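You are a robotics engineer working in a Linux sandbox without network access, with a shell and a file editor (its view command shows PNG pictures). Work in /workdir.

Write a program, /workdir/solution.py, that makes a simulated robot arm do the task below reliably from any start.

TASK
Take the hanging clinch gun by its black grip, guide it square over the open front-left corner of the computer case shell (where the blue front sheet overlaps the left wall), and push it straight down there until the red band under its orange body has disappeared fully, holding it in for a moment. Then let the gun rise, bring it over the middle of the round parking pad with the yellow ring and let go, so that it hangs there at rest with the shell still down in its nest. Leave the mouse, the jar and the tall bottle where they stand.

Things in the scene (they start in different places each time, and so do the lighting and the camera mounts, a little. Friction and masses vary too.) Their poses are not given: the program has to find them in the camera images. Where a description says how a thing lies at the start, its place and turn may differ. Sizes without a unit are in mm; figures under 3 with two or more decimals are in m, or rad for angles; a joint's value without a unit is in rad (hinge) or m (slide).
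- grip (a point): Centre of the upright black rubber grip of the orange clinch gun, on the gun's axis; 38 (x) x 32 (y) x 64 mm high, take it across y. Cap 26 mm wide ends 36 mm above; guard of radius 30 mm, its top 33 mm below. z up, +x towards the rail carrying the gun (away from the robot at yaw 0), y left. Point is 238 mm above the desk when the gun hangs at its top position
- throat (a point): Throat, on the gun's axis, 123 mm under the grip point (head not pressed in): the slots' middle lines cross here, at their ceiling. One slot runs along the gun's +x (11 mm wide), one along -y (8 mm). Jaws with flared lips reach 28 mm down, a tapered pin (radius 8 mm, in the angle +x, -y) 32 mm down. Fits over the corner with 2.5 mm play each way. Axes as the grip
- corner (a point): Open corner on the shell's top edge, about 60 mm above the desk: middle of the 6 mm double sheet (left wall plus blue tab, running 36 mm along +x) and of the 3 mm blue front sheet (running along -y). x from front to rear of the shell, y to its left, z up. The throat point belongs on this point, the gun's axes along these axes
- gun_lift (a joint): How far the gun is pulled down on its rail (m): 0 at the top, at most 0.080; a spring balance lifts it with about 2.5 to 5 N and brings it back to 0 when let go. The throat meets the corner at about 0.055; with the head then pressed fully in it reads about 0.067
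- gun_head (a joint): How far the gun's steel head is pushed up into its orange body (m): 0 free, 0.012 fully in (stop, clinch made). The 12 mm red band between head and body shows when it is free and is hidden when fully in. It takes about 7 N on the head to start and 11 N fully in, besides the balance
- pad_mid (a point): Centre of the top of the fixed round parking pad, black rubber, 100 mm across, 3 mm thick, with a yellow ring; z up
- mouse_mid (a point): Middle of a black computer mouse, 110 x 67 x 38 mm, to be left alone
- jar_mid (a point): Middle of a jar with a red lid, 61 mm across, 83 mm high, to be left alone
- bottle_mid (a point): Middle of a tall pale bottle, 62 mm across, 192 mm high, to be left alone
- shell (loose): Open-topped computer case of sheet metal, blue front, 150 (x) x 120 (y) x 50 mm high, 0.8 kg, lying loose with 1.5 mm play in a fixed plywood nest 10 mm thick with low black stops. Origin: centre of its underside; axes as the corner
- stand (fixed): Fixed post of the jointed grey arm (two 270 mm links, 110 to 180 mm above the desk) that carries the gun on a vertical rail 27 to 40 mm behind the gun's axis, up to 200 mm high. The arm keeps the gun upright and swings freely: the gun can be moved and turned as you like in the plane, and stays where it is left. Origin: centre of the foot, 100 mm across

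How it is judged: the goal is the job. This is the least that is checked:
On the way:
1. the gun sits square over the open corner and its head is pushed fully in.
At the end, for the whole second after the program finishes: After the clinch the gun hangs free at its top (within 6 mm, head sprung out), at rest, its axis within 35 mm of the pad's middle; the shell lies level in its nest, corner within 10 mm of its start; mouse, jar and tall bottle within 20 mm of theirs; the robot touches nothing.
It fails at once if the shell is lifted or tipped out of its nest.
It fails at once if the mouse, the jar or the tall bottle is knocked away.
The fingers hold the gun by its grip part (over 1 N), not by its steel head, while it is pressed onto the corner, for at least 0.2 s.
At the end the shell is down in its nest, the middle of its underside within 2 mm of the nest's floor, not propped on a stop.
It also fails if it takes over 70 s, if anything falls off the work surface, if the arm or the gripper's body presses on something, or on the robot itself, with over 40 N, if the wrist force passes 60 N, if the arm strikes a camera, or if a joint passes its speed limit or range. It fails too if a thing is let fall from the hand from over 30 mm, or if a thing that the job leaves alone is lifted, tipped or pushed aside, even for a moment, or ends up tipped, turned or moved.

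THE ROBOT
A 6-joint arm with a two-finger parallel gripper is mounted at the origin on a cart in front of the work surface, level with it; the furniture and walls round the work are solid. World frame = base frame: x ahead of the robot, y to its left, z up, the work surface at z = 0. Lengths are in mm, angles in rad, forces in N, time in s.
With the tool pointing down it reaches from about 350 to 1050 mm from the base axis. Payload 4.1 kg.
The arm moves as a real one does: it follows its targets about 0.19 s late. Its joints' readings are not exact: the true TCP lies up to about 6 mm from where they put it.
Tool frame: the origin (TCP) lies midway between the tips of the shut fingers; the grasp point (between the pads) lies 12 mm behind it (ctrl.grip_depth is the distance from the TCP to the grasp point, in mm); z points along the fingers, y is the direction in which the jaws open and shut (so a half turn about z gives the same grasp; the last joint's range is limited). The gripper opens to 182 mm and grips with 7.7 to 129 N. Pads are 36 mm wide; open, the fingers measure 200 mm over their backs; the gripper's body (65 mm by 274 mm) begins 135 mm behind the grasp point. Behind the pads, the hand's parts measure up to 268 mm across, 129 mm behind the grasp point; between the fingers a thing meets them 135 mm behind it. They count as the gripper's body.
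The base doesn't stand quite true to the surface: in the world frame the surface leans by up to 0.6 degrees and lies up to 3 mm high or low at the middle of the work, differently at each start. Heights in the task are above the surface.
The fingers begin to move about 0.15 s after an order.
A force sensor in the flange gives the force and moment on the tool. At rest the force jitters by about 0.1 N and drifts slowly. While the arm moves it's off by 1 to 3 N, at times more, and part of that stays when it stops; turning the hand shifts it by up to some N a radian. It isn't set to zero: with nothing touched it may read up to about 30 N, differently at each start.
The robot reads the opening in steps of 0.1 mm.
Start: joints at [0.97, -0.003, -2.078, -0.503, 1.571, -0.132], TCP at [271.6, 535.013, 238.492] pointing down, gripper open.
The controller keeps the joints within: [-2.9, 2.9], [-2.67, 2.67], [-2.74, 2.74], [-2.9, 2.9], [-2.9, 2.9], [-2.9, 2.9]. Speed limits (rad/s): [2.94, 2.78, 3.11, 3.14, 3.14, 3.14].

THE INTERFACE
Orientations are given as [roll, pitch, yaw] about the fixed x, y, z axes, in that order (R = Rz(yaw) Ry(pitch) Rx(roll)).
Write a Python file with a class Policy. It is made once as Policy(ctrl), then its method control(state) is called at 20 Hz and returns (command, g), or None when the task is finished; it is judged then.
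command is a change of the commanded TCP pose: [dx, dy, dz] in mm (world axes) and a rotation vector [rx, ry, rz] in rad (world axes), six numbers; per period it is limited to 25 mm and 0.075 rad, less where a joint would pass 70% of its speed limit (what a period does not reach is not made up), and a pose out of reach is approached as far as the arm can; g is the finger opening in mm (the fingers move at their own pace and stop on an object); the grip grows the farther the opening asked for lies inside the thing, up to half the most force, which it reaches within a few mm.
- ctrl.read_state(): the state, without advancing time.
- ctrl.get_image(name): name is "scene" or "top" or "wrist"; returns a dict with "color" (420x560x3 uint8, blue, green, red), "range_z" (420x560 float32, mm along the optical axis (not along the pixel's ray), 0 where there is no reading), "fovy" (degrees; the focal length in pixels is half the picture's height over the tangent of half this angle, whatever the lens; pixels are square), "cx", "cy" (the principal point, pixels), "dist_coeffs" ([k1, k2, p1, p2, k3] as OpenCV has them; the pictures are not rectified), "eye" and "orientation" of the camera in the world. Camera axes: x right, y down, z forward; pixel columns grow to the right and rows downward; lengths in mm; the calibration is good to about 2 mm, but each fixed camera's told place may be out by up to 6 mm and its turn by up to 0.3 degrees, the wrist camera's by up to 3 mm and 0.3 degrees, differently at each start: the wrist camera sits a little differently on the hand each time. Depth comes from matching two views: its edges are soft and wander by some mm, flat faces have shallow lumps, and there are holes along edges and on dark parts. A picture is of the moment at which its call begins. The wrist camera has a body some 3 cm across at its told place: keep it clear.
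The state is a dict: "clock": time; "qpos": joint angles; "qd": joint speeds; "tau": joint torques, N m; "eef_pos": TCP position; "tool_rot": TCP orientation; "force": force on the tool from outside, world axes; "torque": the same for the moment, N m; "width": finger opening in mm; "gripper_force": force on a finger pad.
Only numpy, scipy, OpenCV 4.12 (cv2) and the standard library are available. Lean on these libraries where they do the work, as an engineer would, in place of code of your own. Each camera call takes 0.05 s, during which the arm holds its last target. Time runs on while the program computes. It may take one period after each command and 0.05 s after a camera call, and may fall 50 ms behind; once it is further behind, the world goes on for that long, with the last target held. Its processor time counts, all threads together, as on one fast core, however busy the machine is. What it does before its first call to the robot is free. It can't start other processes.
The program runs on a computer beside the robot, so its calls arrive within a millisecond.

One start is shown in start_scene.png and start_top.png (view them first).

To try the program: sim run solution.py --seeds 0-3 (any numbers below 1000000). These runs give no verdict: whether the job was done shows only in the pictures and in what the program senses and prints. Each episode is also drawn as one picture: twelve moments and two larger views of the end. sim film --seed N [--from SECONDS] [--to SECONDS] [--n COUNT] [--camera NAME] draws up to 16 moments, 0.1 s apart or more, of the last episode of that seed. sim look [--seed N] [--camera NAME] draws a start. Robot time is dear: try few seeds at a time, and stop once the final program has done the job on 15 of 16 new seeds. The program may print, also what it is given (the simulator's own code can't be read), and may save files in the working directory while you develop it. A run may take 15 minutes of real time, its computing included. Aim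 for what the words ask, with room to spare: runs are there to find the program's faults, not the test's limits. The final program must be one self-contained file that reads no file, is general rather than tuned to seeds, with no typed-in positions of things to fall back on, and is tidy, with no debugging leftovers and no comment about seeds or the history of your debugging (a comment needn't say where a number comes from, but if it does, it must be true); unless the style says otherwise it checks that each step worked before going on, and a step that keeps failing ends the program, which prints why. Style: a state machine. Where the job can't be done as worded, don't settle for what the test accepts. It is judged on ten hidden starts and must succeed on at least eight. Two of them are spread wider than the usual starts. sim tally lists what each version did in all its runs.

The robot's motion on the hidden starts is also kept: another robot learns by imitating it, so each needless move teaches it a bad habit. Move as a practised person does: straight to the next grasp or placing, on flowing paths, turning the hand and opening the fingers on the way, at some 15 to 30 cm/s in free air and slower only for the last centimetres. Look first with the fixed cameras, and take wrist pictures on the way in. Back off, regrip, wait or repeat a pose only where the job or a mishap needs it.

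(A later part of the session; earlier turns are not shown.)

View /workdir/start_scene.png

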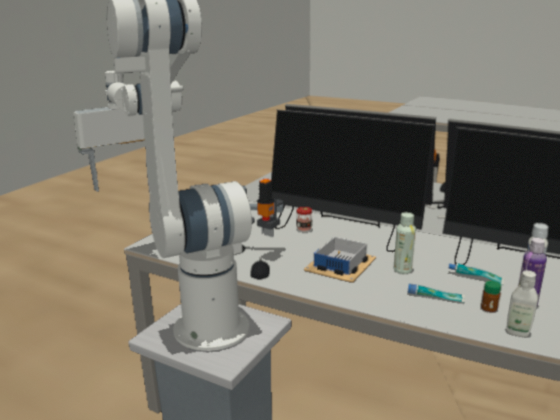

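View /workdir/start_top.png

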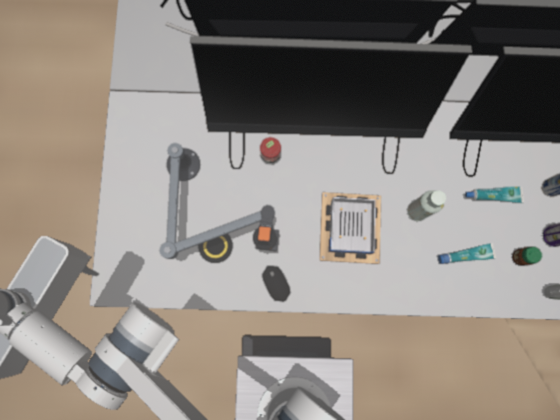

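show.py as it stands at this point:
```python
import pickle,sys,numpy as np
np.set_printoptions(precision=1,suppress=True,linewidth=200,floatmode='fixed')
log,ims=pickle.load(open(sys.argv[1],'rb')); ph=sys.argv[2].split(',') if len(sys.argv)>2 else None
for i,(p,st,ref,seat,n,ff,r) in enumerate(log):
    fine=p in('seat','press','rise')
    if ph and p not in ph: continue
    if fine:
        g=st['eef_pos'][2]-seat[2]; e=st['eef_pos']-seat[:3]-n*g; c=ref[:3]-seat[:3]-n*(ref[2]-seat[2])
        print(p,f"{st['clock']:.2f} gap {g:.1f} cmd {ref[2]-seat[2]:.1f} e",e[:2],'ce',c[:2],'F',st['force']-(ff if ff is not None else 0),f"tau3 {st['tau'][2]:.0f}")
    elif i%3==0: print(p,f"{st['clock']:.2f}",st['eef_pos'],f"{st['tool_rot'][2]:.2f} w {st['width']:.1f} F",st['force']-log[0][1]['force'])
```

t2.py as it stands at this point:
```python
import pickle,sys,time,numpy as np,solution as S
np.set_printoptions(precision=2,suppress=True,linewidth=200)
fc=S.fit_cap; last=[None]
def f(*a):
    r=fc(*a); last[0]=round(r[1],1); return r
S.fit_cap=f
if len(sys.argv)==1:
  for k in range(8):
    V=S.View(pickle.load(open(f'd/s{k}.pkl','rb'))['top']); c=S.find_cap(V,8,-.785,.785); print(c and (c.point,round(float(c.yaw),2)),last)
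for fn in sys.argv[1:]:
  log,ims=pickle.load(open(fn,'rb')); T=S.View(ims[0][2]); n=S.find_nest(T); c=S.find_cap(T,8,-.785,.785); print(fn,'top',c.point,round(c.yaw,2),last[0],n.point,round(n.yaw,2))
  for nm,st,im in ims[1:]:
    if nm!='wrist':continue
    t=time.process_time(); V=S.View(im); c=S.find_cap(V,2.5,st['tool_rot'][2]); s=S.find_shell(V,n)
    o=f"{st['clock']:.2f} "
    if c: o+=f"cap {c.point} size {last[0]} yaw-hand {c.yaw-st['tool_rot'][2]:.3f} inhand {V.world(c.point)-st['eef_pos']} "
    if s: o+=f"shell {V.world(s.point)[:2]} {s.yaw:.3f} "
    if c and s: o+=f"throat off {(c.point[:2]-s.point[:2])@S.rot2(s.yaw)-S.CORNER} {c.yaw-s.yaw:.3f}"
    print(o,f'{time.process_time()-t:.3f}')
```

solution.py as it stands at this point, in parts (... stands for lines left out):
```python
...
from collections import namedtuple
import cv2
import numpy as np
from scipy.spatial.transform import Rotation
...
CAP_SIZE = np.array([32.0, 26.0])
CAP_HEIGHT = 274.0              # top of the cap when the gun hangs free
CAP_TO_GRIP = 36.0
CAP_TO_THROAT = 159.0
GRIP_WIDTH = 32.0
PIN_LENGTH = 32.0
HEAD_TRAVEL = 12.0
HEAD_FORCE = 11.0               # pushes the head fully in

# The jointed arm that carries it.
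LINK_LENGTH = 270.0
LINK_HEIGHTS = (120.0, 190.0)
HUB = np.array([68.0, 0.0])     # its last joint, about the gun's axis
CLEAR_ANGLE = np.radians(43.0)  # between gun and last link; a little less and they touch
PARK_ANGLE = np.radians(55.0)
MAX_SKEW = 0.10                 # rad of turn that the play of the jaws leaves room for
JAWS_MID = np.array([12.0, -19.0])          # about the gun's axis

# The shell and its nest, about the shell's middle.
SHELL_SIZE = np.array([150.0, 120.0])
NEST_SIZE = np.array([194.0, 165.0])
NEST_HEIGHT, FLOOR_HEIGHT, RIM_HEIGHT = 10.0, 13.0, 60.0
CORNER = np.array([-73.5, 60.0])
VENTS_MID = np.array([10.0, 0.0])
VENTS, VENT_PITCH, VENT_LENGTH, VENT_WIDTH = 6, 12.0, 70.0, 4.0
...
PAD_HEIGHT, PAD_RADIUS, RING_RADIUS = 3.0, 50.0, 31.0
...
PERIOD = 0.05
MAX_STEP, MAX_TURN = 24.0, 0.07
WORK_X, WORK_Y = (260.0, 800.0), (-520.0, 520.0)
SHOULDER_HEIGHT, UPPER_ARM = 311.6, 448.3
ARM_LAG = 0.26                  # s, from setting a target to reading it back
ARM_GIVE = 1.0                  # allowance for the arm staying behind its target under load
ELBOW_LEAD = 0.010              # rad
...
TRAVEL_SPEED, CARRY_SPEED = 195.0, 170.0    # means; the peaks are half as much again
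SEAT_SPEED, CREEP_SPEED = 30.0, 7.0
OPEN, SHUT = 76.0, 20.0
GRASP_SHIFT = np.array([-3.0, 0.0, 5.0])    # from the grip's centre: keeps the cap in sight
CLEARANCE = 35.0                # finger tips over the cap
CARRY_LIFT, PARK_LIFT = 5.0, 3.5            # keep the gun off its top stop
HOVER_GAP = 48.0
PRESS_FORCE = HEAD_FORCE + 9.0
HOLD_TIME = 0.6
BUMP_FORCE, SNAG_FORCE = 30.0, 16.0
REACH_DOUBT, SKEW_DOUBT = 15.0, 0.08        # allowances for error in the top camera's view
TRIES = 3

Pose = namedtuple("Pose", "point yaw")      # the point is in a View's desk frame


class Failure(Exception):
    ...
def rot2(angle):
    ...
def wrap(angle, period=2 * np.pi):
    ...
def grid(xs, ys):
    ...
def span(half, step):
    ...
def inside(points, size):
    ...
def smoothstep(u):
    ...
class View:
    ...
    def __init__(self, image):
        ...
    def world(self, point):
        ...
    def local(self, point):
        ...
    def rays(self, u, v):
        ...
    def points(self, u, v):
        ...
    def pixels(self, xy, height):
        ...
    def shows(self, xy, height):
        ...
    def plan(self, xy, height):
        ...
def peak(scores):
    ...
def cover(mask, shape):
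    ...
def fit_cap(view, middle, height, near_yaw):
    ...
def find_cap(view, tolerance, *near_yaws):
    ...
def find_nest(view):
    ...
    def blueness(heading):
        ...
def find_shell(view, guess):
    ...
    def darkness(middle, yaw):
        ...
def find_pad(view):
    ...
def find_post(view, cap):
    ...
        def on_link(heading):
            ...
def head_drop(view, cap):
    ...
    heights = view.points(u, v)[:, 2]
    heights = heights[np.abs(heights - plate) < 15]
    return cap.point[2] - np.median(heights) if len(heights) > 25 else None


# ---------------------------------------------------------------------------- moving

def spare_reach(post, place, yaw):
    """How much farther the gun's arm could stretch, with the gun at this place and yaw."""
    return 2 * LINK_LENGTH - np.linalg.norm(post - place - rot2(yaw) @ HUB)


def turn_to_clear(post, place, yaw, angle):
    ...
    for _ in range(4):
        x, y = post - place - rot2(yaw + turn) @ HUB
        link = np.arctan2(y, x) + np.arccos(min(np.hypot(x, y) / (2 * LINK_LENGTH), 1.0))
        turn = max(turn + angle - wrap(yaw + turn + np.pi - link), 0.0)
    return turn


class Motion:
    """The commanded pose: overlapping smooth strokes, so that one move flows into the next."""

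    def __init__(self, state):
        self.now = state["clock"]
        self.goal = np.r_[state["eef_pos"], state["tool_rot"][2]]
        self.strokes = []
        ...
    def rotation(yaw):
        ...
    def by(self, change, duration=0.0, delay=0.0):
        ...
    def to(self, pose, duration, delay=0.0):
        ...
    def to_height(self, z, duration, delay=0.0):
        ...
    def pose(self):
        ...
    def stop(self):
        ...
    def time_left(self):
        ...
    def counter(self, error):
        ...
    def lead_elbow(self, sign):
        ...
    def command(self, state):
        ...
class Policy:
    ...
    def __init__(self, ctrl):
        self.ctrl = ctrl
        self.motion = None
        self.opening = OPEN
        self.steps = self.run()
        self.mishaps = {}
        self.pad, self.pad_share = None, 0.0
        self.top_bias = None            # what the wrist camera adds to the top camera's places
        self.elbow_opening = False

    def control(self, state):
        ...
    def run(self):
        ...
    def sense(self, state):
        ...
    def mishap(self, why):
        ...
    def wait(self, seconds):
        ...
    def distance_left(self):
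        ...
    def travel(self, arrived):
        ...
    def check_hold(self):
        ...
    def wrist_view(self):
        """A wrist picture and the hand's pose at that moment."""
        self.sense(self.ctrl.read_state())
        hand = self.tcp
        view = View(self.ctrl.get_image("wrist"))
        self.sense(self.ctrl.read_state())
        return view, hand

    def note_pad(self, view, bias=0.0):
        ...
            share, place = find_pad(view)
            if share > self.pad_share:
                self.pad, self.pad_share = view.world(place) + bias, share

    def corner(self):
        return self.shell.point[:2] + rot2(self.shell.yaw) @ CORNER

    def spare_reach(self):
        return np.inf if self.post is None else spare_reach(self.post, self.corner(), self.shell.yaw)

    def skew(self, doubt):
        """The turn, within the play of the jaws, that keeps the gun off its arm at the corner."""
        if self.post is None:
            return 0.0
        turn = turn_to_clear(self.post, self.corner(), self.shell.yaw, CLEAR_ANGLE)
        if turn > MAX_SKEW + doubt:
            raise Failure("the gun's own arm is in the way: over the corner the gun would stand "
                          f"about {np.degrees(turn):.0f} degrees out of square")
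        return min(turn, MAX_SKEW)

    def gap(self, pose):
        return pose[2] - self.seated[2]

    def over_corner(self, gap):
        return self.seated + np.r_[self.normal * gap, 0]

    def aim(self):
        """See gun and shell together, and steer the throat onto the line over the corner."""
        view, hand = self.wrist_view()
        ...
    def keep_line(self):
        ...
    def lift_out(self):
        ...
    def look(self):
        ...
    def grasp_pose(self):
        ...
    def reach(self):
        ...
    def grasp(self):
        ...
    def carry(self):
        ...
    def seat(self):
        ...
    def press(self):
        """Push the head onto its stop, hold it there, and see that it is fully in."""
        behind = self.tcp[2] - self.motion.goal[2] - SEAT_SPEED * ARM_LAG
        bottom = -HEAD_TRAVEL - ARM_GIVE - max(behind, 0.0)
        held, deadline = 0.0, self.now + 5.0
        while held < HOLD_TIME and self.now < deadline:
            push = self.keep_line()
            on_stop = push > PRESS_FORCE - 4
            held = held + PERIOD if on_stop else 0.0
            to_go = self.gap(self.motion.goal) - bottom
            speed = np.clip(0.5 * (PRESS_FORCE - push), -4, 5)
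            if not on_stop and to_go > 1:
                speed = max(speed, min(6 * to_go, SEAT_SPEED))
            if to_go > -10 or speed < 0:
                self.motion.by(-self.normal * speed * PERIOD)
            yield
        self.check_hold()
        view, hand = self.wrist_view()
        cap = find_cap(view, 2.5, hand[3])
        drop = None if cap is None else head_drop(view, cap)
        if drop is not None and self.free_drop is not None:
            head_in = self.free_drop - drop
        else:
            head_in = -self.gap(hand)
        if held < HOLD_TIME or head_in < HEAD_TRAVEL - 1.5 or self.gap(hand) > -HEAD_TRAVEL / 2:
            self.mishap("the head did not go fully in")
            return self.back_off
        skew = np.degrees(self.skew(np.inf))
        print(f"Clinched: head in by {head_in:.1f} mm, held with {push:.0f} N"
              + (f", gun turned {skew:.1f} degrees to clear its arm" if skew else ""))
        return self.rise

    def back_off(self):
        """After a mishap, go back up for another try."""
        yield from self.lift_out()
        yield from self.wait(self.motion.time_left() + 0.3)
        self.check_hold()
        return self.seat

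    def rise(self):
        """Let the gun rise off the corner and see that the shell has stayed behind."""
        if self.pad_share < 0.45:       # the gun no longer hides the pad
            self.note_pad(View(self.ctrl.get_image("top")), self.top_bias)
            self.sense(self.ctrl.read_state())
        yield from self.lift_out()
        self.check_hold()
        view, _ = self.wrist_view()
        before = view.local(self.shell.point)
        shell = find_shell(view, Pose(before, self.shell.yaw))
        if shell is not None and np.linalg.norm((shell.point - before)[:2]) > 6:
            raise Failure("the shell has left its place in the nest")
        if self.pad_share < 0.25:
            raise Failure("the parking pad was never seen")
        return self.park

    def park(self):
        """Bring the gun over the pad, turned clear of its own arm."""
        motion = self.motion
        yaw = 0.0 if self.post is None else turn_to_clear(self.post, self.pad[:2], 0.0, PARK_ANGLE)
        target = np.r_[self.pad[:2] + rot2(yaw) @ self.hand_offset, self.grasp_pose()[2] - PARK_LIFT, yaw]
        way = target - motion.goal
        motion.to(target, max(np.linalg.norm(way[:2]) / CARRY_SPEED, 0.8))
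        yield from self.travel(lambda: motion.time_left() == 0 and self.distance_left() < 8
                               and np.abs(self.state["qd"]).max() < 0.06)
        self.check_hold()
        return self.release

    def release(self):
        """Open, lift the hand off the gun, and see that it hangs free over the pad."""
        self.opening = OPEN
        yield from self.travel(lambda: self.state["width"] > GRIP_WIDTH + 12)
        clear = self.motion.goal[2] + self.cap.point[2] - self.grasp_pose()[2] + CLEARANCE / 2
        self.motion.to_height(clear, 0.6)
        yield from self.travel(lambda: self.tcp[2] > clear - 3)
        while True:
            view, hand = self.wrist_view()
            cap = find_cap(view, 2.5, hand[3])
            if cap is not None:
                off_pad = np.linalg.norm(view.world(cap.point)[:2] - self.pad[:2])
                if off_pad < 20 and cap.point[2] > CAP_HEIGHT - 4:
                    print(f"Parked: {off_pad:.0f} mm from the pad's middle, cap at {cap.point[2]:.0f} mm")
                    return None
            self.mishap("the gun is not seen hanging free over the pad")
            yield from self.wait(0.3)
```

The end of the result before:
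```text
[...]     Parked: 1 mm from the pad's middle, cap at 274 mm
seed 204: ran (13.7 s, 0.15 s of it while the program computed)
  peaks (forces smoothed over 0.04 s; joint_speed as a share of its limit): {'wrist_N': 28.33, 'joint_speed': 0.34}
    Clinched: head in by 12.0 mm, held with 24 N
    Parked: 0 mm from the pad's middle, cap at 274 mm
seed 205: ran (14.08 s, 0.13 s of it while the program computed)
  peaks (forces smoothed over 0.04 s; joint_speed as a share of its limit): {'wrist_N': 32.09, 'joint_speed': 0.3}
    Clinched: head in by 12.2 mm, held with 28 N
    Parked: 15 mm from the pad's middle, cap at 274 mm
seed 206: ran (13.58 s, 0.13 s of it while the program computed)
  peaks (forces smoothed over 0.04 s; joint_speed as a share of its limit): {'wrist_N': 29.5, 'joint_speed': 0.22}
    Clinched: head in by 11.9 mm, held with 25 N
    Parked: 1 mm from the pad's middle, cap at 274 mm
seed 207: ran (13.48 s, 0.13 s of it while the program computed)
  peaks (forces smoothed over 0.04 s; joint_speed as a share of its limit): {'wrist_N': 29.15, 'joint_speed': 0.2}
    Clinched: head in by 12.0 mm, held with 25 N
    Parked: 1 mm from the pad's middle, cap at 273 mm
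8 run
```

```bash
cd /workdir; cat solution.py tail.py > dev.py; sim run dev.py --seeds 200,205 | cut -c1-200; for f in $(ls -t d/r* | head -2); do echo $f; python3 show.py $f carry,park,release; python3 t2.py $f | cut -c1-170; done
```

```text
seed 200: ran (7.22 s, 0.12 s of it while the program computed)
  peaks (forces smoothed over 0.04 s; joint_speed as a share of its limit): {'wrist_N': 40.51, 'joint_speed': 0.2}
  printed:
    Stopped in CARRY: the hand or the gun ran into something
      log d/r3014.pkl spare -15.0 pad [4.05641570e+02 2.51771370e+02 4.01349104e-01] 0.8979591727256775 bias [ 4.36601114  1.64194001 -4.42417187]
seed 205: ran (14.07 s, 0.12 s of it while the program computed)
  peaks (forces smoothed over 0.04 s; joint_speed as a share of its limit): {'wrist_N': 31.81, 'joint_speed': 0.3}
  printed:
    Clinched: head in by 12.2 mm, held with 28 N
    Parked: 15 mm from the pad's middle, cap at 274 mm
      log d/r2915.pkl spare 123.0 pad [483.13898609 289.96963497   2.63464886] 0.800000011920929 bias [ 2.31966896 -2.77389687 -1.22712962]
seed 200 drawn, picture: /workdir/pics/film_58_200.png
seed 205 drawn, picture: /workdir/pics/film_58_205.png
2 run
d/r2915.pkl
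carry 3.37 [410.2 125.8 232.4] -0.30 w 31.6 F [-3.1  2.1  1.0]
carry 3.52 [410.6 125.6 232.3] -0.30 w 31.6 F [-3.0  1.2  3.5]
carry 3.67 [413.3 119.4 230.8] -0.29 w 31.6 F [-2.5  1.7  4.0]
carry 3.82 [420.1 103.4 227.9] -0.25 w 31.6 F [-2.9  1.7  4.7]
carry 3.97 [427.9  78.6 222.3] -0.20 w 31.6 F [-2.6  0.6  2.8]
carry 4.12 [439.8  48.1 219.4] -0.13 w 31.6 F [-3.2 -1.4  3.0]
carry 4.27 [455.2  14.6 219.5] -0.06 w 31.6 F [-1.2 -0.8  2.6]
carry 4.42 [470.0 -18.6 219.2] 0.01 w 31.6 F [-0.2 -0.9  4.9]
carry 4.62 [485.5 -54.8 218.6] 0.08 w 31.6 F [-1.7 -1.1  3.8]
carry 4.77 [492.2 -75.0 218.6] 0.11 w 31.6 F [-0.5 -1.0  2.9]
park 9.47 [498.5 -86.4 215.5] 0.12 w 31.6 F [-0.9 -0.5  2.7]
park 9.62 [498.0 -83.9 222.4] 0.12 w 31.6 F [-2.2 -2.2  2.5]
park 9.77 [498.0 -74.0 225.8] 0.12 w 31.6 F [-2.0 -3.2  2.2]
park 9.92 [499.3 -56.8 228.9] 0.12 w 31.6 F [-2.3 -3.6  2.4]
park 10.07 [500.6 -33.0 232.0] 0.11 w 31.6 F [-0.9 -2.7  2.5]
park 10.22 [499.1  -3.2 232.0] 0.10 w 31.6 F [-0.2 -2.7  2.7]
park 10.37 [497.5  30.7 232.1] 0.09 w 31.6 F [-0.4 -2.6  3.2]
park 10.52 [493.9  67.4 232.0] 0.07 w 31.6 F [ 0.5 -2.0  3.6]
park 10.67 [487.7 105.0 228.8] 0.06 w 31.6 F [-1.6 -1.6  2.5]
park 10.82 [484.5 142.3 228.1] 0.05 w 31.6 F [-1.6 -0.4  3.7]
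park 10.97 [482.5 178.2 228.3] 0.04 w 31.6 F [-1.1 -1.3  2.7]
park 11.12 [480.7 211.1 228.5] 0.03 w 31.6 F [-0.7 -1.9  3.5]
park 11.27 [479.2 239.9 228.7] 0.02 w 31.6 F [-1.1 -2.2  3.7]
park 11.42 [478.0 262.9 228.8] 0.01 w 31.6 F [-1.8 -0.6  3.4]
park 11.57 [478.7 279.1 228.9] 0.01 w 31.6 F [-2.2 -0.6  2.4]
release 11.72 [477.9 285.9 226.8] 0.00 w 31.6 F [-12.6  -6.1   2.8]
release 11.87 [477.3 287.4 226.1] -0.00 w 31.6 F [-13.0  -6.7   3.5]
release 12.02 [478.8 288.3 227.7] 0.00 w 58.8 F [-1.9 -1.3  0.5]
release 12.17 [480.4 289.0 229.6] 0.00 w 75.1 F [-2.5 -1.4 -0.5]
release 12.32 [479.8 288.8 238.3] 0.00 w 75.9 F [-2.1 -1.0 -1.3]
release 12.47 [481.0 289.3 259.8] 0.00 w 76.0 F [-2.0 -1.9 -0.5]
release 12.62 [481.7 289.6 278.7] 0.00 w 76.0 F [-1.4 -1.3  1.0]
d/r2915.pkl top [406.29 126.49 268.5 ] -0.29 6.6 [ 580. -136.    0.] 0.16
2.37 cap [413.55 125.   273.85] size 0.7 yaw-hand -0.050 inhand [  9.47 -14.24 -34.85]  0.018
4.42 cap [474.54 -16.26 261.04] size 0.8 yaw-hand -0.009 inhand [ 3.7   2.11 41.16] shell [ 581.3  -136.11] 0.121 throat off [-20.08  71.55] -0.121 0.020
4.82 cap [497.37 -76.55 260.8 ] size 0.7 yaw-hand -0.007 inhand [ 3.43  2.44 41.09] shell [ 580.76 -135.14] 0.119 throat off [-4.21  8.05] -0.009 0.020
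5.42 cap [506.11 -85.06 260.87] size 0.6 yaw-hand -0.008 inhand [ 3.4   2.35 41.24] shell [ 580.6  -134.88] 0.119 throat off [ 3.3  -1.74] 0.000 0.019
8.37 cap [503.42 -84.22 207.48] size 0.7 yaw-hand -0.008 inhand [ 3.17  2.36 41.43] shell [ 580.84 -134.73] 0.119 throat off [ 0.83 -0.68] -0.002 0.019
9.32 cap [503.22 -84.16 247.5 ] size 0.7 yaw-hand -0.009 inhand [ 3.42  2.34 41.29] shell [ 580.71 -134.87] 0.119 throat off [ 0.86 -0.48] -0.004 0.019
12.72 cap [468.57 291.38 274.06] size 0.7 yaw-hand -0.064 inhand [-13.45   0.8  -11.64]  0.016
d/r3014.pkl
carry 3.22 [452.7 185.0 231.3] -0.10 w 31.6 F [-1.4  5.4  2.6]
carry 3.37 [452.7 184.7 230.8] -0.10 w 31.6 F [-0.1  1.8  3.2]
carry 3.52 [452.1 180.4 227.6] -0.10 w 31.6 F [0.7 1.3 3.7]
carry 3.67 [450.9 170.4 223.2] -0.11 w 31.6 F [0.2 1.3 2.3]
carry 3.82 [451.1 156.1 224.3] -0.11 w 31.6 F [0.0 1.5 1.9]
carry 3.97 [451.6 137.8 226.1] -0.12 w 31.6 F [0.1 1.4 1.8]
carry 4.12 [449.7 115.9 225.8] -0.13 w 31.6 F [0.7 1.0 2.4]
carry 4.27 [448.4  91.8 225.6] -0.14 w 31.6 F [-0.7  1.3  2.1]
carry 4.42 [446.9  65.9 225.5] -0.14 w 31.6 F [-0.6  0.6  1.9]
carry 4.57 [445.3  39.0 225.3] -0.15 w 31.6 F [0.8 1.3 2.7]
carry 4.72 [443.6  11.9 225.2] -0.16 w 31.6 F [-0.3  1.0  2.8]
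carry 4.87 [442.0 -14.6 225.0] -0.17 w 31.6 F [1.3 1.0 2.9]
carry 5.07 [439.5 -47.0 224.9] -0.19 w 31.6 F [-0.3 -0.5  2.6]
carry 5.22 [436.8 -67.8 224.8] -0.19 w 31.6 F [0.7 3.5 2.8]
carry 5.37 [433.1 -87.4 223.8] -0.20 w 31.6 F [1.1 3.5 2.8]
carry 5.52 [430.8 -99.5 222.3] -0.19 w 31.6 F [ 6.2 25.3  7.0]
carry 5.67 [ 430.1 -105.1  222.1] -0.18 w 32.7 F [11.9 42.7  3.9]
carry 5.82 [ 430.0 -105.2  222.1] -0.19 w 33.0 F [ 7.8 26.5  3.3]
d/r3014.pkl top [443.12 187.4  270.28] -0.11 6.6 [ 480. -188.    0.] -0.21
2.17 cap [454.01 185.2  273.85] size 0.5 yaw-hand -0.035 inhand [ 13.79 -10.79 -40.53]  0.017
4.97 cap [443.35 -30.48 267.42] size 0.8 yaw-hand 0.007 inhand [ 2.91  0.96 41.12] shell [ 491.53 -192.34] -0.186 throat off [-2.66 90.25] 0.014 0.020
```

View /workdir/pics/film_58_205.png

```bash
cd /workdir; python3 - <<'E'
import pickle,numpy as np,solution as S
for f in ('2915','3014','2958'):
    log,ims=pickle.load(open(f'd/r{f}.pkl','rb')); T=S.View(ims[0][2]); c=S.find_cap(T,8,-.785,.785); post=S.find_post(T,c)
    if len(ims)<2: continue
    V=S.View(ims[1][2]); c1=S.find_cap(V,2.5,ims[1][1]['tool_rot'][2]); bias=V.world(c1.point)-T.world(np.r_[c.point[:2],274]); post=(T.world(np.r_[post,150])+bias)[:2]
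    print(f,post)
    for p,st,*_ in log:
        if (f=='2915' and 11.4<st['clock']<11.9) or (f=='3014' and 5.25<st['clock']<5.7):
            y=st['tool_rot'][2]; print(round(st['clock'],2),round(540-S.spare_reach(post,st['eef_pos'][:2]+S.rot2(y)@[3,1.5],y),1),(st['force']-log[70][1]['force']).round(1))
E
```

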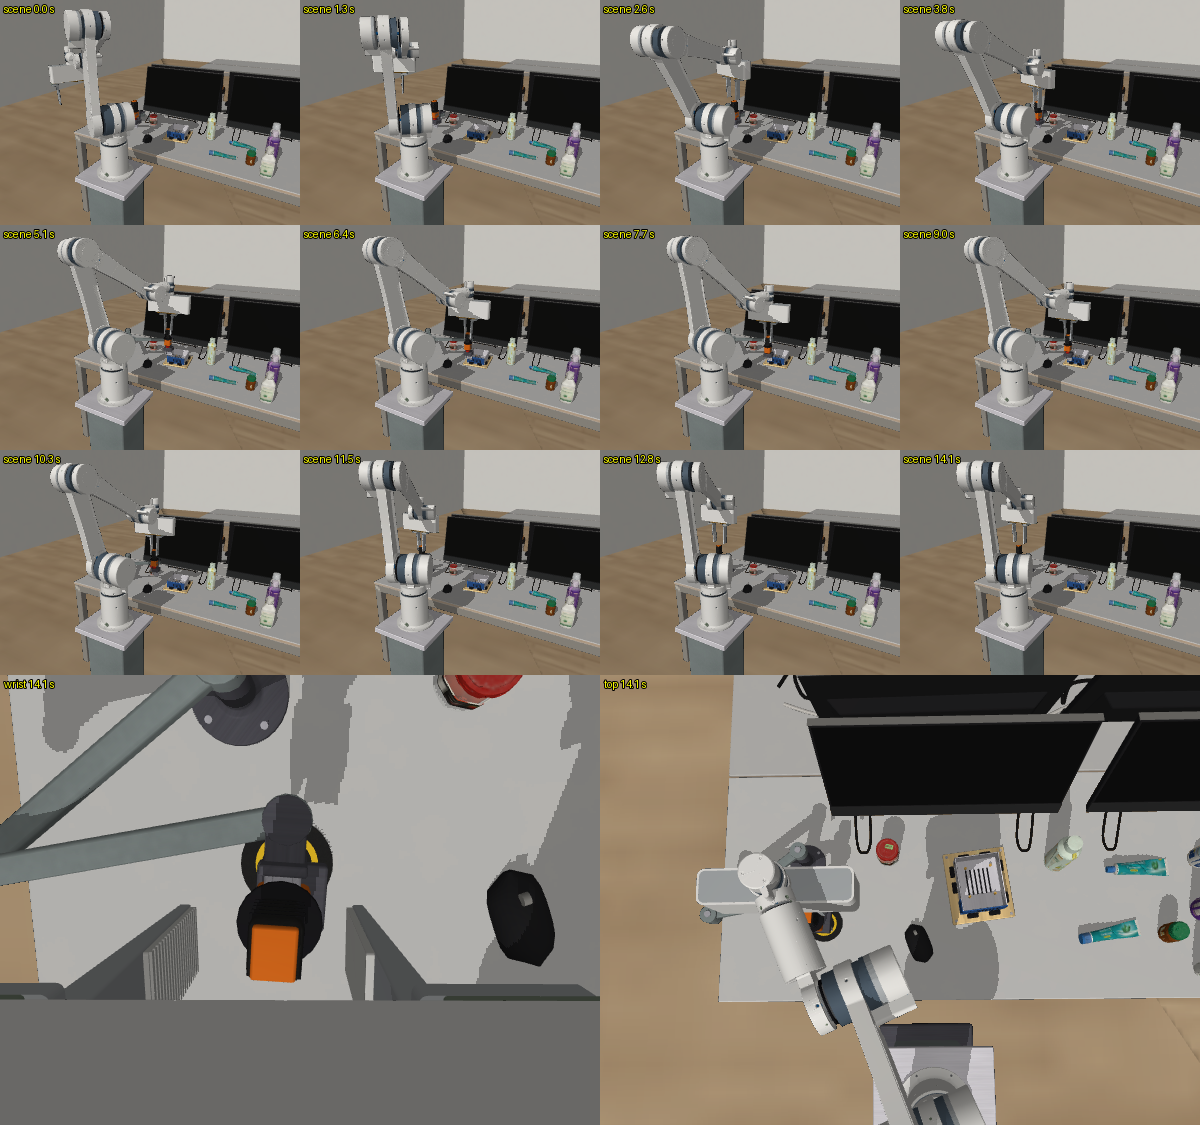

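```text
2915 [654.9920905  332.30522387]
11.42 125.6 [ 1.4 -1.8  0.1]
11.47 122.2 [ 2.3 -2.5 -0.9]
11.52 119.4 [ 1.9 -2.2  0.1]
11.57 117.2 [ 1.  -1.9 -0.9]
11.62 115.6 [ 1.1 -2.  -0.9]
11.67 115.1 [-8.1 -7.8 -0.2]
11.72 115.2 [-9.4 -7.4 -0.5]
11.77 115.3 [-8.4 -7.1 -0.7]
11.82 115.3 [-9.2 -7.4 -0.1]
11.87 115.2 [-9.7 -7.9  0.2]
3014 [660.67077281 398.28895316]
5.27 509.4 [2.1 1.9 1.4]
5.32 516.2 [2.  1.8 0. ]
5.37 522.4 [2.1 2.6 0.4]
5.42 528.0 [2.9 4.8 0.9]
5.47 532.3 [ 3.4 10.   0.3]
5.52 534.4 [ 7.2 24.4  4.6]
5.57 535.6 [11.3 28.8  1.7]
5.62 537.3 [13.6 35.8  0.9]
5.67 539.3 [12.9 41.8  1.5]
```

```bash
cd /workdir; python3 - <<'E'
s=open('solution.py').read()
def rep(a,b):
    global s
    assert s.count(a)==1,a
    s=s.replace(a,b)
rep('''CLEAR_ANGLE = np.radians(43.0)  # between gun and last link; a little less and they touch
PARK_ANGLE = np.radians(55.0)
''','''MIN_STRETCH, MAX_STRETCH = 118.0, 534.0     # from post to hub, at the stops of its elbow
CLEAR_ANGLE = np.radians(43.0)  # between gun and last link; a little less and they touch
''')
rep("REACH_DOUBT, SKEW_DOUBT = 15.0, 0.08 ","REACH_DOUBT, SKEW_DOUBT = 14.0, 0.08 ")
a=s.index("def spare_reach(post"); b=s.index("class Motion:")
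s=s[:a]+'''def fold(post, place, yaw):
    """The gun's arm with the gun here: its stretch, and the angle between gun and last link."""
    x, y = post - place - rot2(yaw) @ HUB
    stretch = np.hypot(x, y)
    link = np.arctan2(y, x) + np.arccos(min(stretch / (2 * LINK_LENGTH), 1.0))
    return stretch, (yaw + np.pi - link) % (2 * np.pi)


def turn_to_clear(post, place, yaw):
    """The least turn to the left that keeps the gun off the last link."""
    turn = 0.0
    for _ in range(4):
        turn = max(turn + CLEAR_ANGLE - fold(post, place, yaw + turn)[1], 0.0)
    return turn


def parking_pose(post, start, pad):
    """[x, y, yaw] over the pad, with the least turn that keeps the gun's arm free on the way."""
    def cost(end):
        way = np.linspace(start, end, 7)[1:]
        stretch, angle = np.transpose([fold(post, pose[:2], pose[2]) for pose in way])
        too_folded = max(MIN_STRETCH + 10 - stretch.min(), 0.0)
        too_close = max(CLEAR_ANGLE - angle.min(), CLEAR_ANGLE + 0.15 - angle[-1], 0.0)
        off_middle = np.linalg.norm(end[:2] - pad)
        return abs(end[2] - start[2]) + off_middle / 15 + too_folded + 50 * too_close

    away = (pad - post) / np.linalg.norm(pad - post)
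    return min((np.r_[pad + off * away, start[2] + turn]
                for off in (0, 8, 16) for turn in np.arange(-6, 15) / 10), key=cost)


'''+s[b:]
a=s.index("    def spare_reach(self):"); b=s.index("    def gap(self, pose):")
s=s[:a]+'''    def spare_reach(self):
        """How much farther the gun's arm could stretch, with the gun square over the corner."""
        if self.post is None:
            return np.inf
        return MAX_STRETCH - fold(self.post, self.corner(), self.shell.yaw)[0]

    def skew(self, doubt):
        """The turn, within the play of the jaws, that the gun's arm calls for at the corner."""
        if self.post is None:
            return 0.0
        turn = turn_to_clear(self.post, self.corner(), self.shell.yaw)
        if turn > MAX_SKEW + doubt:
            raise Failure("the gun's own arm is in the way: over the corner the gun would stand "
                          f"about {np.degrees(turn):.0f} degrees out of square")
        return min(max(turn, (2 - self.spare_reach()) / HUB[0]), MAX_SKEW)

'''+s[b:]
rep('''        yaw = 0.0 if self.post is None else turn_to_clear(self.post, self.pad[:2], 0.0, PARK_ANGLE)
        target = np.r_[self.pad[:2] + rot2(yaw) @ self.hand_offset, self.grasp_pose()[2] - PARK_LIFT, yaw]
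        way = target - motion.goal
        motion.to(target, max(np.linalg.norm(way[:2]) / CARRY_SPEED, 0.8))
''','''        place, yaw = self.parking[:2], self.parking[2]
        target = np.r_[place + rot2(yaw) @ self.hand_offset, self.grasp_pose()[2] - PARK_LIFT, yaw]
        way = target - motion.goal
        motion.to(target, max(np.linalg.norm(way[:2]) / CARRY_SPEED, abs(way[3]) / 0.6, 0.8))
''')
rep('''        yield from self.lift_out()
        self.check_hold()
        view, _ =''','''        if self.pad_share >= 0.25:
            start = np.r_[self.corner(), self.seated[3]]
            self.parking = (np.r_[self.pad[:2], 0.0] if self.post is None
                            else parking_pose(self.post, start, self.pad[:2]))
        yield from self.lift_out()
        self.check_hold()
        view, _ =''')
rep('''        if self.pad_share < 0.25:
            raise''','''        if self.parking is None:
            raise''')
rep("        self.pad, self.pad_share = None, 0.0\n","        self.pad, self.pad_share, self.parking = None, 0.0, None\n")
rep('''            self.note_pad(View(self.ctrl.get_image("top")), self.top_bias)
            self.sense(self.ctrl.read_state())
''','''            self.note_pad(View(self.ctrl.get_image("top")), self.top_bias)
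''')
rep('''        yield from self.lift_out()
        self.check_hold()
        view, _ =''','''        self.sense(self.ctrl.read_state())
        yield from self.lift_out()
        self.check_hold()
        view, _ =''')
rep("off_pad < 20 and","off_pad < 25 and")
rep("degrees to clear its arm","degrees for the sake of its arm")
open('solution.py','w').write(s)
E
python3 - <<'E'
import numpy as np,solution as S,time
r=np.random.default_rng(1)
for w in (1,1.3):
  U=lambda a,b:(a+b)/2+w*(b-a)/2*r.uniform(-1,1); R=[]; t=time.process_time()
  for i in range(300):
    post=np.array([U(625,705),U(300,430)]); y=U(-.35,.35); k=np.array([U(475,625),U(-190,0)])+S.rot2(y)@S.CORNER; pad=np.array([U(385,505),U(180,305)])
    y+=min(S.turn_to_clear(post,k,y),.5); st=np.r_[k,y]
    e=S.parking_pose(post,st,pad); f=np.array([S.fold(post,p[:2],p[2]) for p in np.linspace(st,e,30)])
    R.append((abs(e[2]-y),np.linalg.norm(e[:2]-pad),f[:,0].min(),np.degrees(f[:,1].min())))
  print(w,(time.process_time()-t)/300); print(np.percentile(R,[0,1,5,50,90,99,100],axis=0).round(1))
E
sim run solution.py --seeds 200,205 | grep -v 'drawn\|printed'
```

```text
1 0.0046551629
[[0.000e+00 0.000e+00 1.245e+02 4.270e+01]
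 [0.000e+00 0.000e+00 1.277e+02 4.280e+01]
 [0.000e+00 0.000e+00 1.316e+02 4.300e+01]
 [0.000e+00 0.000e+00 2.008e+02 5.800e+01]
 [2.000e-01 0.000e+00 2.582e+02 8.030e+01]
 [1.000e+00 8.000e+00 2.969e+02 9.450e+01]
 [1.400e+00 1.600e+01 3.168e+02 9.690e+01]]
1.3 0.004140177793333334
[[  0.    0.  110.6  31.4]
 [  0.    0.  123.   42.2]
 [  0.    0.  128.2  43. ]
 [  0.    0.  205.8  58. ]
 [  0.5   0.  287.5  92.4]
 [  1.4  16.  363.4 106.7]
 [  1.4  16.  387.1 108.8]]
seed 200: ran (1.59 s, 0.14 s of it while the program computed)
  peaks (forces smoothed over 0.04 s; joint_speed as a share of its limit): {'wrist_N': 0.04, 'joint_speed': 0.0}
    Stopped in LOOK: the gun's arm is about 20 mm too short to bring the gun square over the corner
seed 205: ran (14.03 s, 0.13 s of it while the program computed)
  peaks (forces smoothed over 0.04 s; joint_speed as a share of its limit): {'wrist_N': 32.09, 'joint_speed': 0.3}
    Clinched: head in by 12.2 mm, held with 28 N
    Parked: 0 mm from the pad's middle, cap at 274 mm
2 run
```

```bash
cd /workdir; sim run solution.py --seeds 300-307 | grep -v 'drawn\|printed'
```

```text
seed 300: ran (13.88 s, 0.13 s of it while the program computed)
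  peaks (forces smoothed over 0.04 s; joint_speed as a share of its limit): {'wrist_N': 31.96, 'joint_speed': 0.2}
    Clinched: head in by 12.0 mm, held with 28 N
    Parked: 1 mm from the pad's middle, cap at 273 mm
seed 301: ran (14.14 s, 0.14 s of it while the program computed)
  peaks (forces smoothed over 0.04 s; joint_speed as a share of its limit): {'wrist_N': 28.1, 'joint_speed': 0.2}
    Clinched: head in by 12.1 mm, held with 24 N
    Parked: 1 mm from the pad's middle, cap at 273 mm
seed 302: ran (12.5 s, 0.15 s of it while the program computed)
  peaks (forces smoothed over 0.04 s; joint_speed as a share of its limit): {'wrist_N': 30.57, 'joint_speed': 0.21}
    Clinched: head in by 11.9 mm, held with 27 N
    Parked: 0 mm from the pad's middle, cap at 274 mm
seed 303: ran (13.9 s, 0.15 s of it while the program computed)
  peaks (forces smoothed over 0.04 s; joint_speed as a share of its limit): {'wrist_N': 31.83, 'joint_speed': 0.2}
    Clinched: head in by 11.8 mm, held with 27 N
    Parked: 0 mm from the pad's middle, cap at 274 mm
seed 304: ran (13.18 s, 0.13 s of it while the program computed)
  peaks (forces smoothed over 0.04 s; joint_speed as a share of its limit): {'wrist_N': 29.5, 'joint_speed': 0.2}
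    Clinched: head in by 12.1 mm, held with 26 N
    Parked: 1 mm from the pad's middle, cap at 274 mm
seed 305: ran (13.78 s, 0.13 s of it while the program computed)
  peaks (forces smoothed over 0.04 s; joint_speed as a share of its limit): {'wrist_N': 28.53, 'joint_speed': 0.21}
    Clinched: head in by 12.0 mm, held with 25 N
    Parked: 1 mm from the pad's middle, cap at 274 mm
seed 306: ran (14.45 s, 0.15 s of it while the program computed)
  peaks (forces smoothed over 0.04 s; joint_speed as a share of its limit): {'wrist_N': 30.08, 'joint_speed': 0.19}
    Clinched: head in by 12.0 mm, held with 26 N
    Parked: 1 mm from the pad's middle, cap at 274 mm
seed 307: ran (13.53 s, 0.13 s of it while the program computed)
  peaks (forces smoothed over 0.04 s; joint_speed as a share of its limit): {'wrist_N': 27.79, 'joint_speed': 0.22}
    Clinched: head in by 12.1 mm, held with 24 N
    Parked: 1 mm from the pad's middle, cap at 274 mm
8 run
```

```bash
cd /workdir; sim run solution.py --seeds 308-315 | grep -v 'drawn\|printed'; sim tally | tail -8; python3 - <<'E'
import cv2,glob,numpy as np,os
fs=[max(glob.glob(f'pics/film_*_{s}.png'),key=os.path.getmtime) for s in range(300,316)]
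o=[]
for f in fs:
    i=cv2.imread(f); o.append(np.hstack([cv2.resize(i[675:1025,150:450],(214,250)),cv2.resize(i[790:1030,690:1100],(426,250))]))
cv2.imwrite('a.png',np.vstack([np.hstack((o+[o[0]*0]*2)[k:k+3]) for k in range(0,18,3)]))
E
```

View /workdir/a.png

```text
seed 308: ran (13.04 s, 0.14 s of it while the program computed)
  peaks (forces smoothed over 0.04 s; joint_speed as a share of its limit): {'wrist_N': 33.43, 'joint_speed': 0.25}
    Clinched: head in by 12.3 mm, held with 29 N
    Parked: 0 mm from the pad's middle, cap at 274 mm
seed 309: ran (1.59 s, 0.14 s of it while the program computed)
  peaks (forces smoothed over 0.04 s; joint_speed as a share of its limit): {'wrist_N': 0.03, 'joint_speed': 0.0}
    Stopped in LOOK: the gun's own arm is in the way: over the corner the gun would stand about 11 degrees out of square
seed 310: ran (14.14 s, 0.14 s of it while the program computed)
  peaks (forces smoothed over 0.04 s; joint_speed as a share of its limit): {'wrist_N': 30.95, 'joint_speed': 0.19}
    Clinched: head in by 11.7 mm, held with 27 N
    Parked: 0 mm from the pad's middle, cap at 274 mm
seed 311: ran (13.69 s, 0.14 s of it while the program computed)
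  peaks (forces smoothed over 0.04 s; joint_speed as a share of its limit): {'wrist_N': 29.07, 'joint_speed': 0.2}
    Clinched: head in by 11.9 mm, held with 25 N
    Parked: 0 mm from the pad's middle, cap at 273 mm
seed 312: ran (13.52 s, 0.17 s of it while the program computed)
  peaks (forces smoothed over 0.04 s; joint_speed as a share of its limit): {'wrist_N': 28.52, 'joint_speed': 0.22}
    Clinched: head in by 12.3 mm, held with 25 N
    Parked: 1 mm from the pad's middle, cap at 274 mm
seed 313: ran (14.53 s, 0.13 s of it while the program computed)
  peaks (forces smoothed over 0.04 s; joint_speed as a share of its limit): {'wrist_N': 31.02, 'joint_speed': 0.32}
    Clinched: head in by 11.9 mm, held with 27 N
    Parked: 0 mm from the pad's middle, cap at 273 mm
seed 314: ran (12.44 s, 0.14 s of it while the program computed)
  peaks (forces smoothed over 0.04 s; joint_speed as a share of its limit): {'wrist_N': 28.8, 'joint_speed': 0.27}
    Clinched: head in by 12.1 mm, held with 25 N
    Parked: 0 mm from the pad's middle, cap at 275 mm
seed 315: ran (13.77 s, 0.12 s of it while the program computed)
  peaks (forces smoothed over 0.04 s; joint_speed as a share of its limit): {'wrist_N': 29.19, 'joint_speed': 0.2}
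    Clinched: head in by 11.8 mm, held with 25 N
    Parked: 1 mm from the pad's middle, cap at 274 mm
8 run
version 12, dev3.py: 1 runs, on seeds 8; peak wrist force 28 N, highest fall 0 mm, largest shift of a thing to be left alone 0 mm
version 13, solution.py: 8 runs, on seeds 100-107; peak wrist force 64 N, highest fall 0 mm, largest shift of a thing to be left alone 2 mm
version 14, dev.py: 2 runs, on seeds 102,104; peak wrist force 61 N, highest fall 0 mm, largest shift of a thing to be left alone 2 mm
version 15, dev.py: 1 runs, on seeds 104; peak wrist force 61 N, highest fall 0 mm, largest shift of a thing to be left alone 2 mm
version 16, dev.py: 3 runs, on seeds 6,102,104; peak wrist force 28 N, highest fall 0 mm, largest shift of a thing to be left alone 0 mm
version 17, solution.py: 8 runs, on seeds 200-207; peak wrist force 38 N, highest fall 0 mm, largest shift of a thing to be left alone 0 mm
version 18, dev.py: 2 runs, on seeds 200,205; peak wrist force 40 N, highest fall 0 mm, largest shift of a thing to be left alone 0 mm
version 19, solution.py as it stands: 18 runs, on seeds 200,205,300-315; peak wrist force 33 N, highest fall 0 mm, largest shift of a thing to be left alone 0 mm
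```

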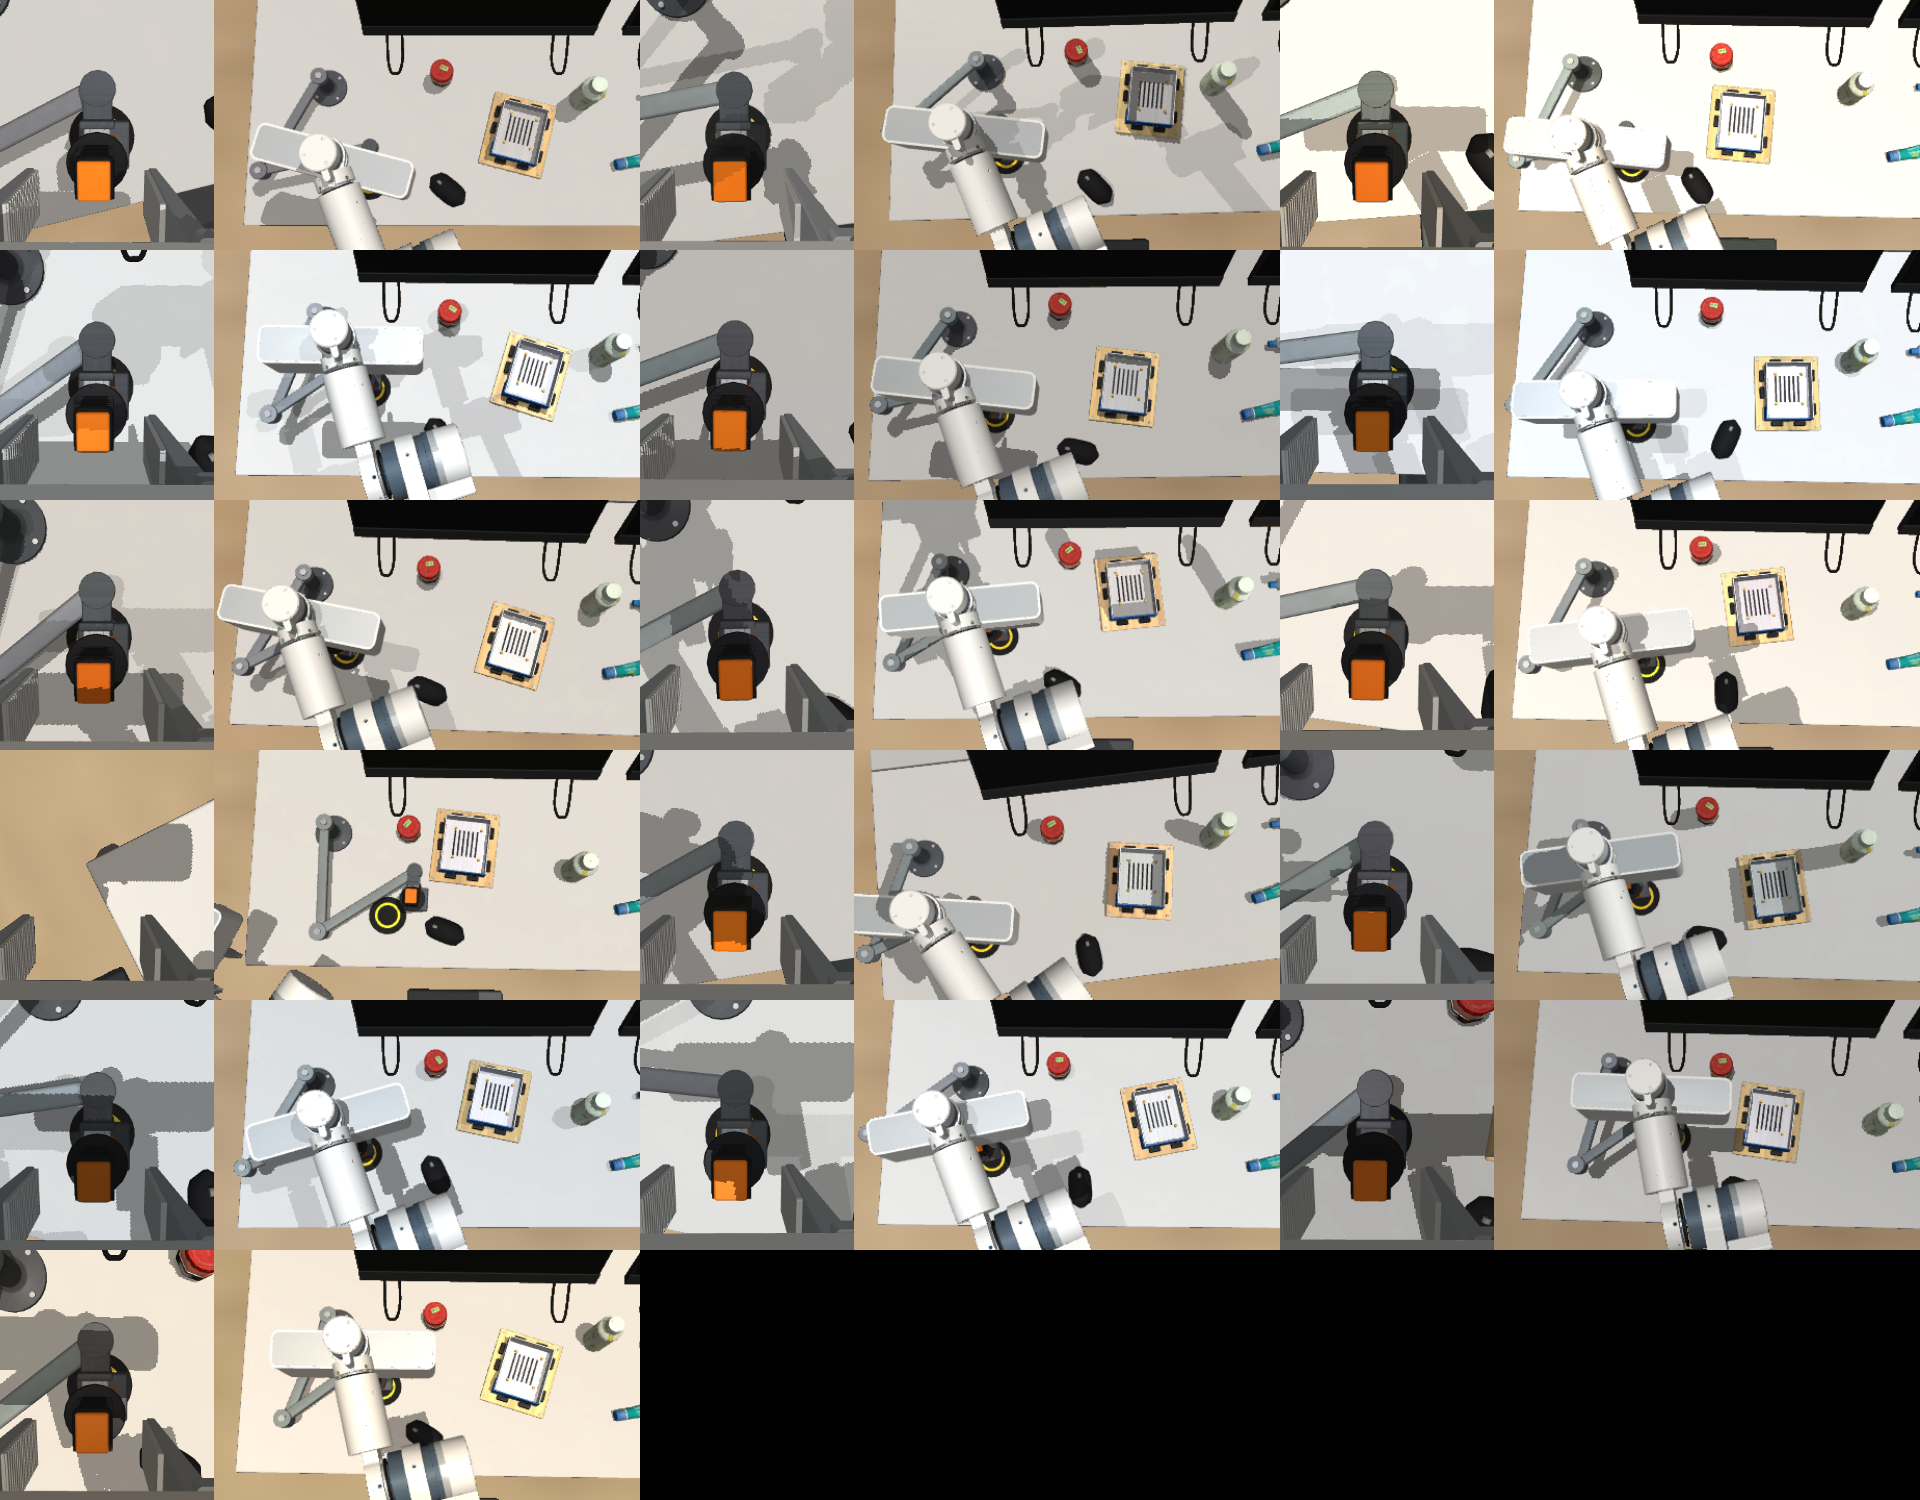

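```bash
cd /workdir; python3 - <<'E'
import ast,re
s=open('solution.py').read(); t=ast.parse(s)
names={n.id for n in ast.walk(t) if isinstance(n,ast.Name) and n.id.isupper()}|{n.name for n in ast.walk(t) if isinstance(n,ast.FunctionDef)}
print('unused:',[n for n in names if len(re.findall(r'\b'+n+r'\b',s))<2]); print(len(s.splitlines()),'lines; longest',max(map(len,s.splitlines())), re.findall(r'pickle|open\(|seed',s))
E
sed -n 1,70p solution.py; rm -f dev*.py tail*.py probe*.py t.py t[2-6].py v.py view.py g.py st.py show.py sum.py [abc].png hold.png free.png; rm -rf d __pycache__; ls
```

```text
unused: ['control']
848 lines; longest 106 []
"""Clinch the open corner of a computer case with a hanging gun, then park the gun.

LOOK -> REACH -> GRASP -> CARRY -> SEAT -> PRESS -> RISE -> PARK -> RELEASE
A failed GRASP returns to REACH; a failed SEAT or PRESS goes by BACK_OFF to SEAT.

The top camera gives rough places.  The wrist camera then sees the gun and the shell in
one picture, so that errors of the arm and of the camera mount cancel.  Lengths are in
mm, heights are above the desk, and a pose is [x, y, z, yaw] with the tool pointing down.

The gun's own jointed arm can be too short for the corner, or lie in the gun's way there.
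A turn within the play of the jaws is used if that clears it; otherwise the program stops.
"""
from collections import namedtuple

import cv2
import numpy as np
from scipy.spatial.transform import Rotation

cv2.setNumThreads(1)

# The gun.
CAP_SIZE = np.array([32.0, 26.0])
CAP_HEIGHT = 274.0              # top of the cap when the gun hangs free
CAP_TO_GRIP = 36.0
CAP_TO_THROAT = 159.0
GRIP_WIDTH = 32.0
PIN_LENGTH = 32.0
HEAD_TRAVEL = 12.0
HEAD_FORCE = 11.0               # pushes the head fully in

# The jointed arm that carries it.
LINK_LENGTH = 270.0
LINK_HEIGHTS = (120.0, 190.0)
HUB = np.array([68.0, 0.0])     # its last joint, about the gun's axis
MIN_STRETCH, MAX_STRETCH = 118.0, 534.0     # from post to hub, at the stops of its elbow
CLEAR_ANGLE = np.radians(43.0)  # between gun and last link; a little less and they touch
MAX_SKEW = 0.10                 # rad of turn that the play of the jaws leaves room for
JAWS_MID = np.array([12.0, -19.0])          # about the gun's axis

# The shell and its nest, about the shell's middle.
SHELL_SIZE = np.array([150.0, 120.0])
NEST_SIZE = np.array([194.0, 165.0])
NEST_HEIGHT, FLOOR_HEIGHT, RIM_HEIGHT = 10.0, 13.0, 60.0
CORNER = np.array([-73.5, 60.0])
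VENTS_MID = np.array([10.0, 0.0])
VENTS, VENT_PITCH, VENT_LENGTH, VENT_WIDTH = 6, 12.0, 70.0, 4.0

# The pad.
PAD_HEIGHT, PAD_RADIUS, RING_RADIUS = 3.0, 50.0, 31.0

# The robot.
PERIOD = 0.05
MAX_STEP, MAX_TURN = 24.0, 0.07
WORK_X, WORK_Y = (260.0, 800.0), (-520.0, 520.0)
SHOULDER_HEIGHT, UPPER_ARM = 311.6, 448.3
ARM_LAG = 0.26                  # s, from setting a target to reading it back
ARM_GIVE = 1.0                  # allowance for the arm staying behind its target under load
ELBOW_LEAD = 0.010              # rad

# The motion.  A "gap" is the height of the throat over the corner.
TRAVEL_SPEED, CARRY_SPEED = 195.0, 170.0    # means; the peaks are half as much again
SEAT_SPEED, CREEP_SPEED = 30.0, 7.0
OPEN, SHUT = 76.0, 20.0
GRASP_SHIFT = np.array([-3.0, 0.0, 5.0])    # from the grip's centre: keeps the cap in sight
CLEARANCE = 35.0                # finger tips over the cap
CARRY_LIFT, PARK_LIFT = 5.0, 3.5            # keep the gun off its top stop
HOVER_GAP = 48.0
PRESS_FORCE = HEAD_FORCE + 9.0
HOLD_TIME = 0.6
BUMP_FORCE, SNAG_FORCE = 30.0, 16.0
pics
solution.py
start_scene.png
start_top.png
```

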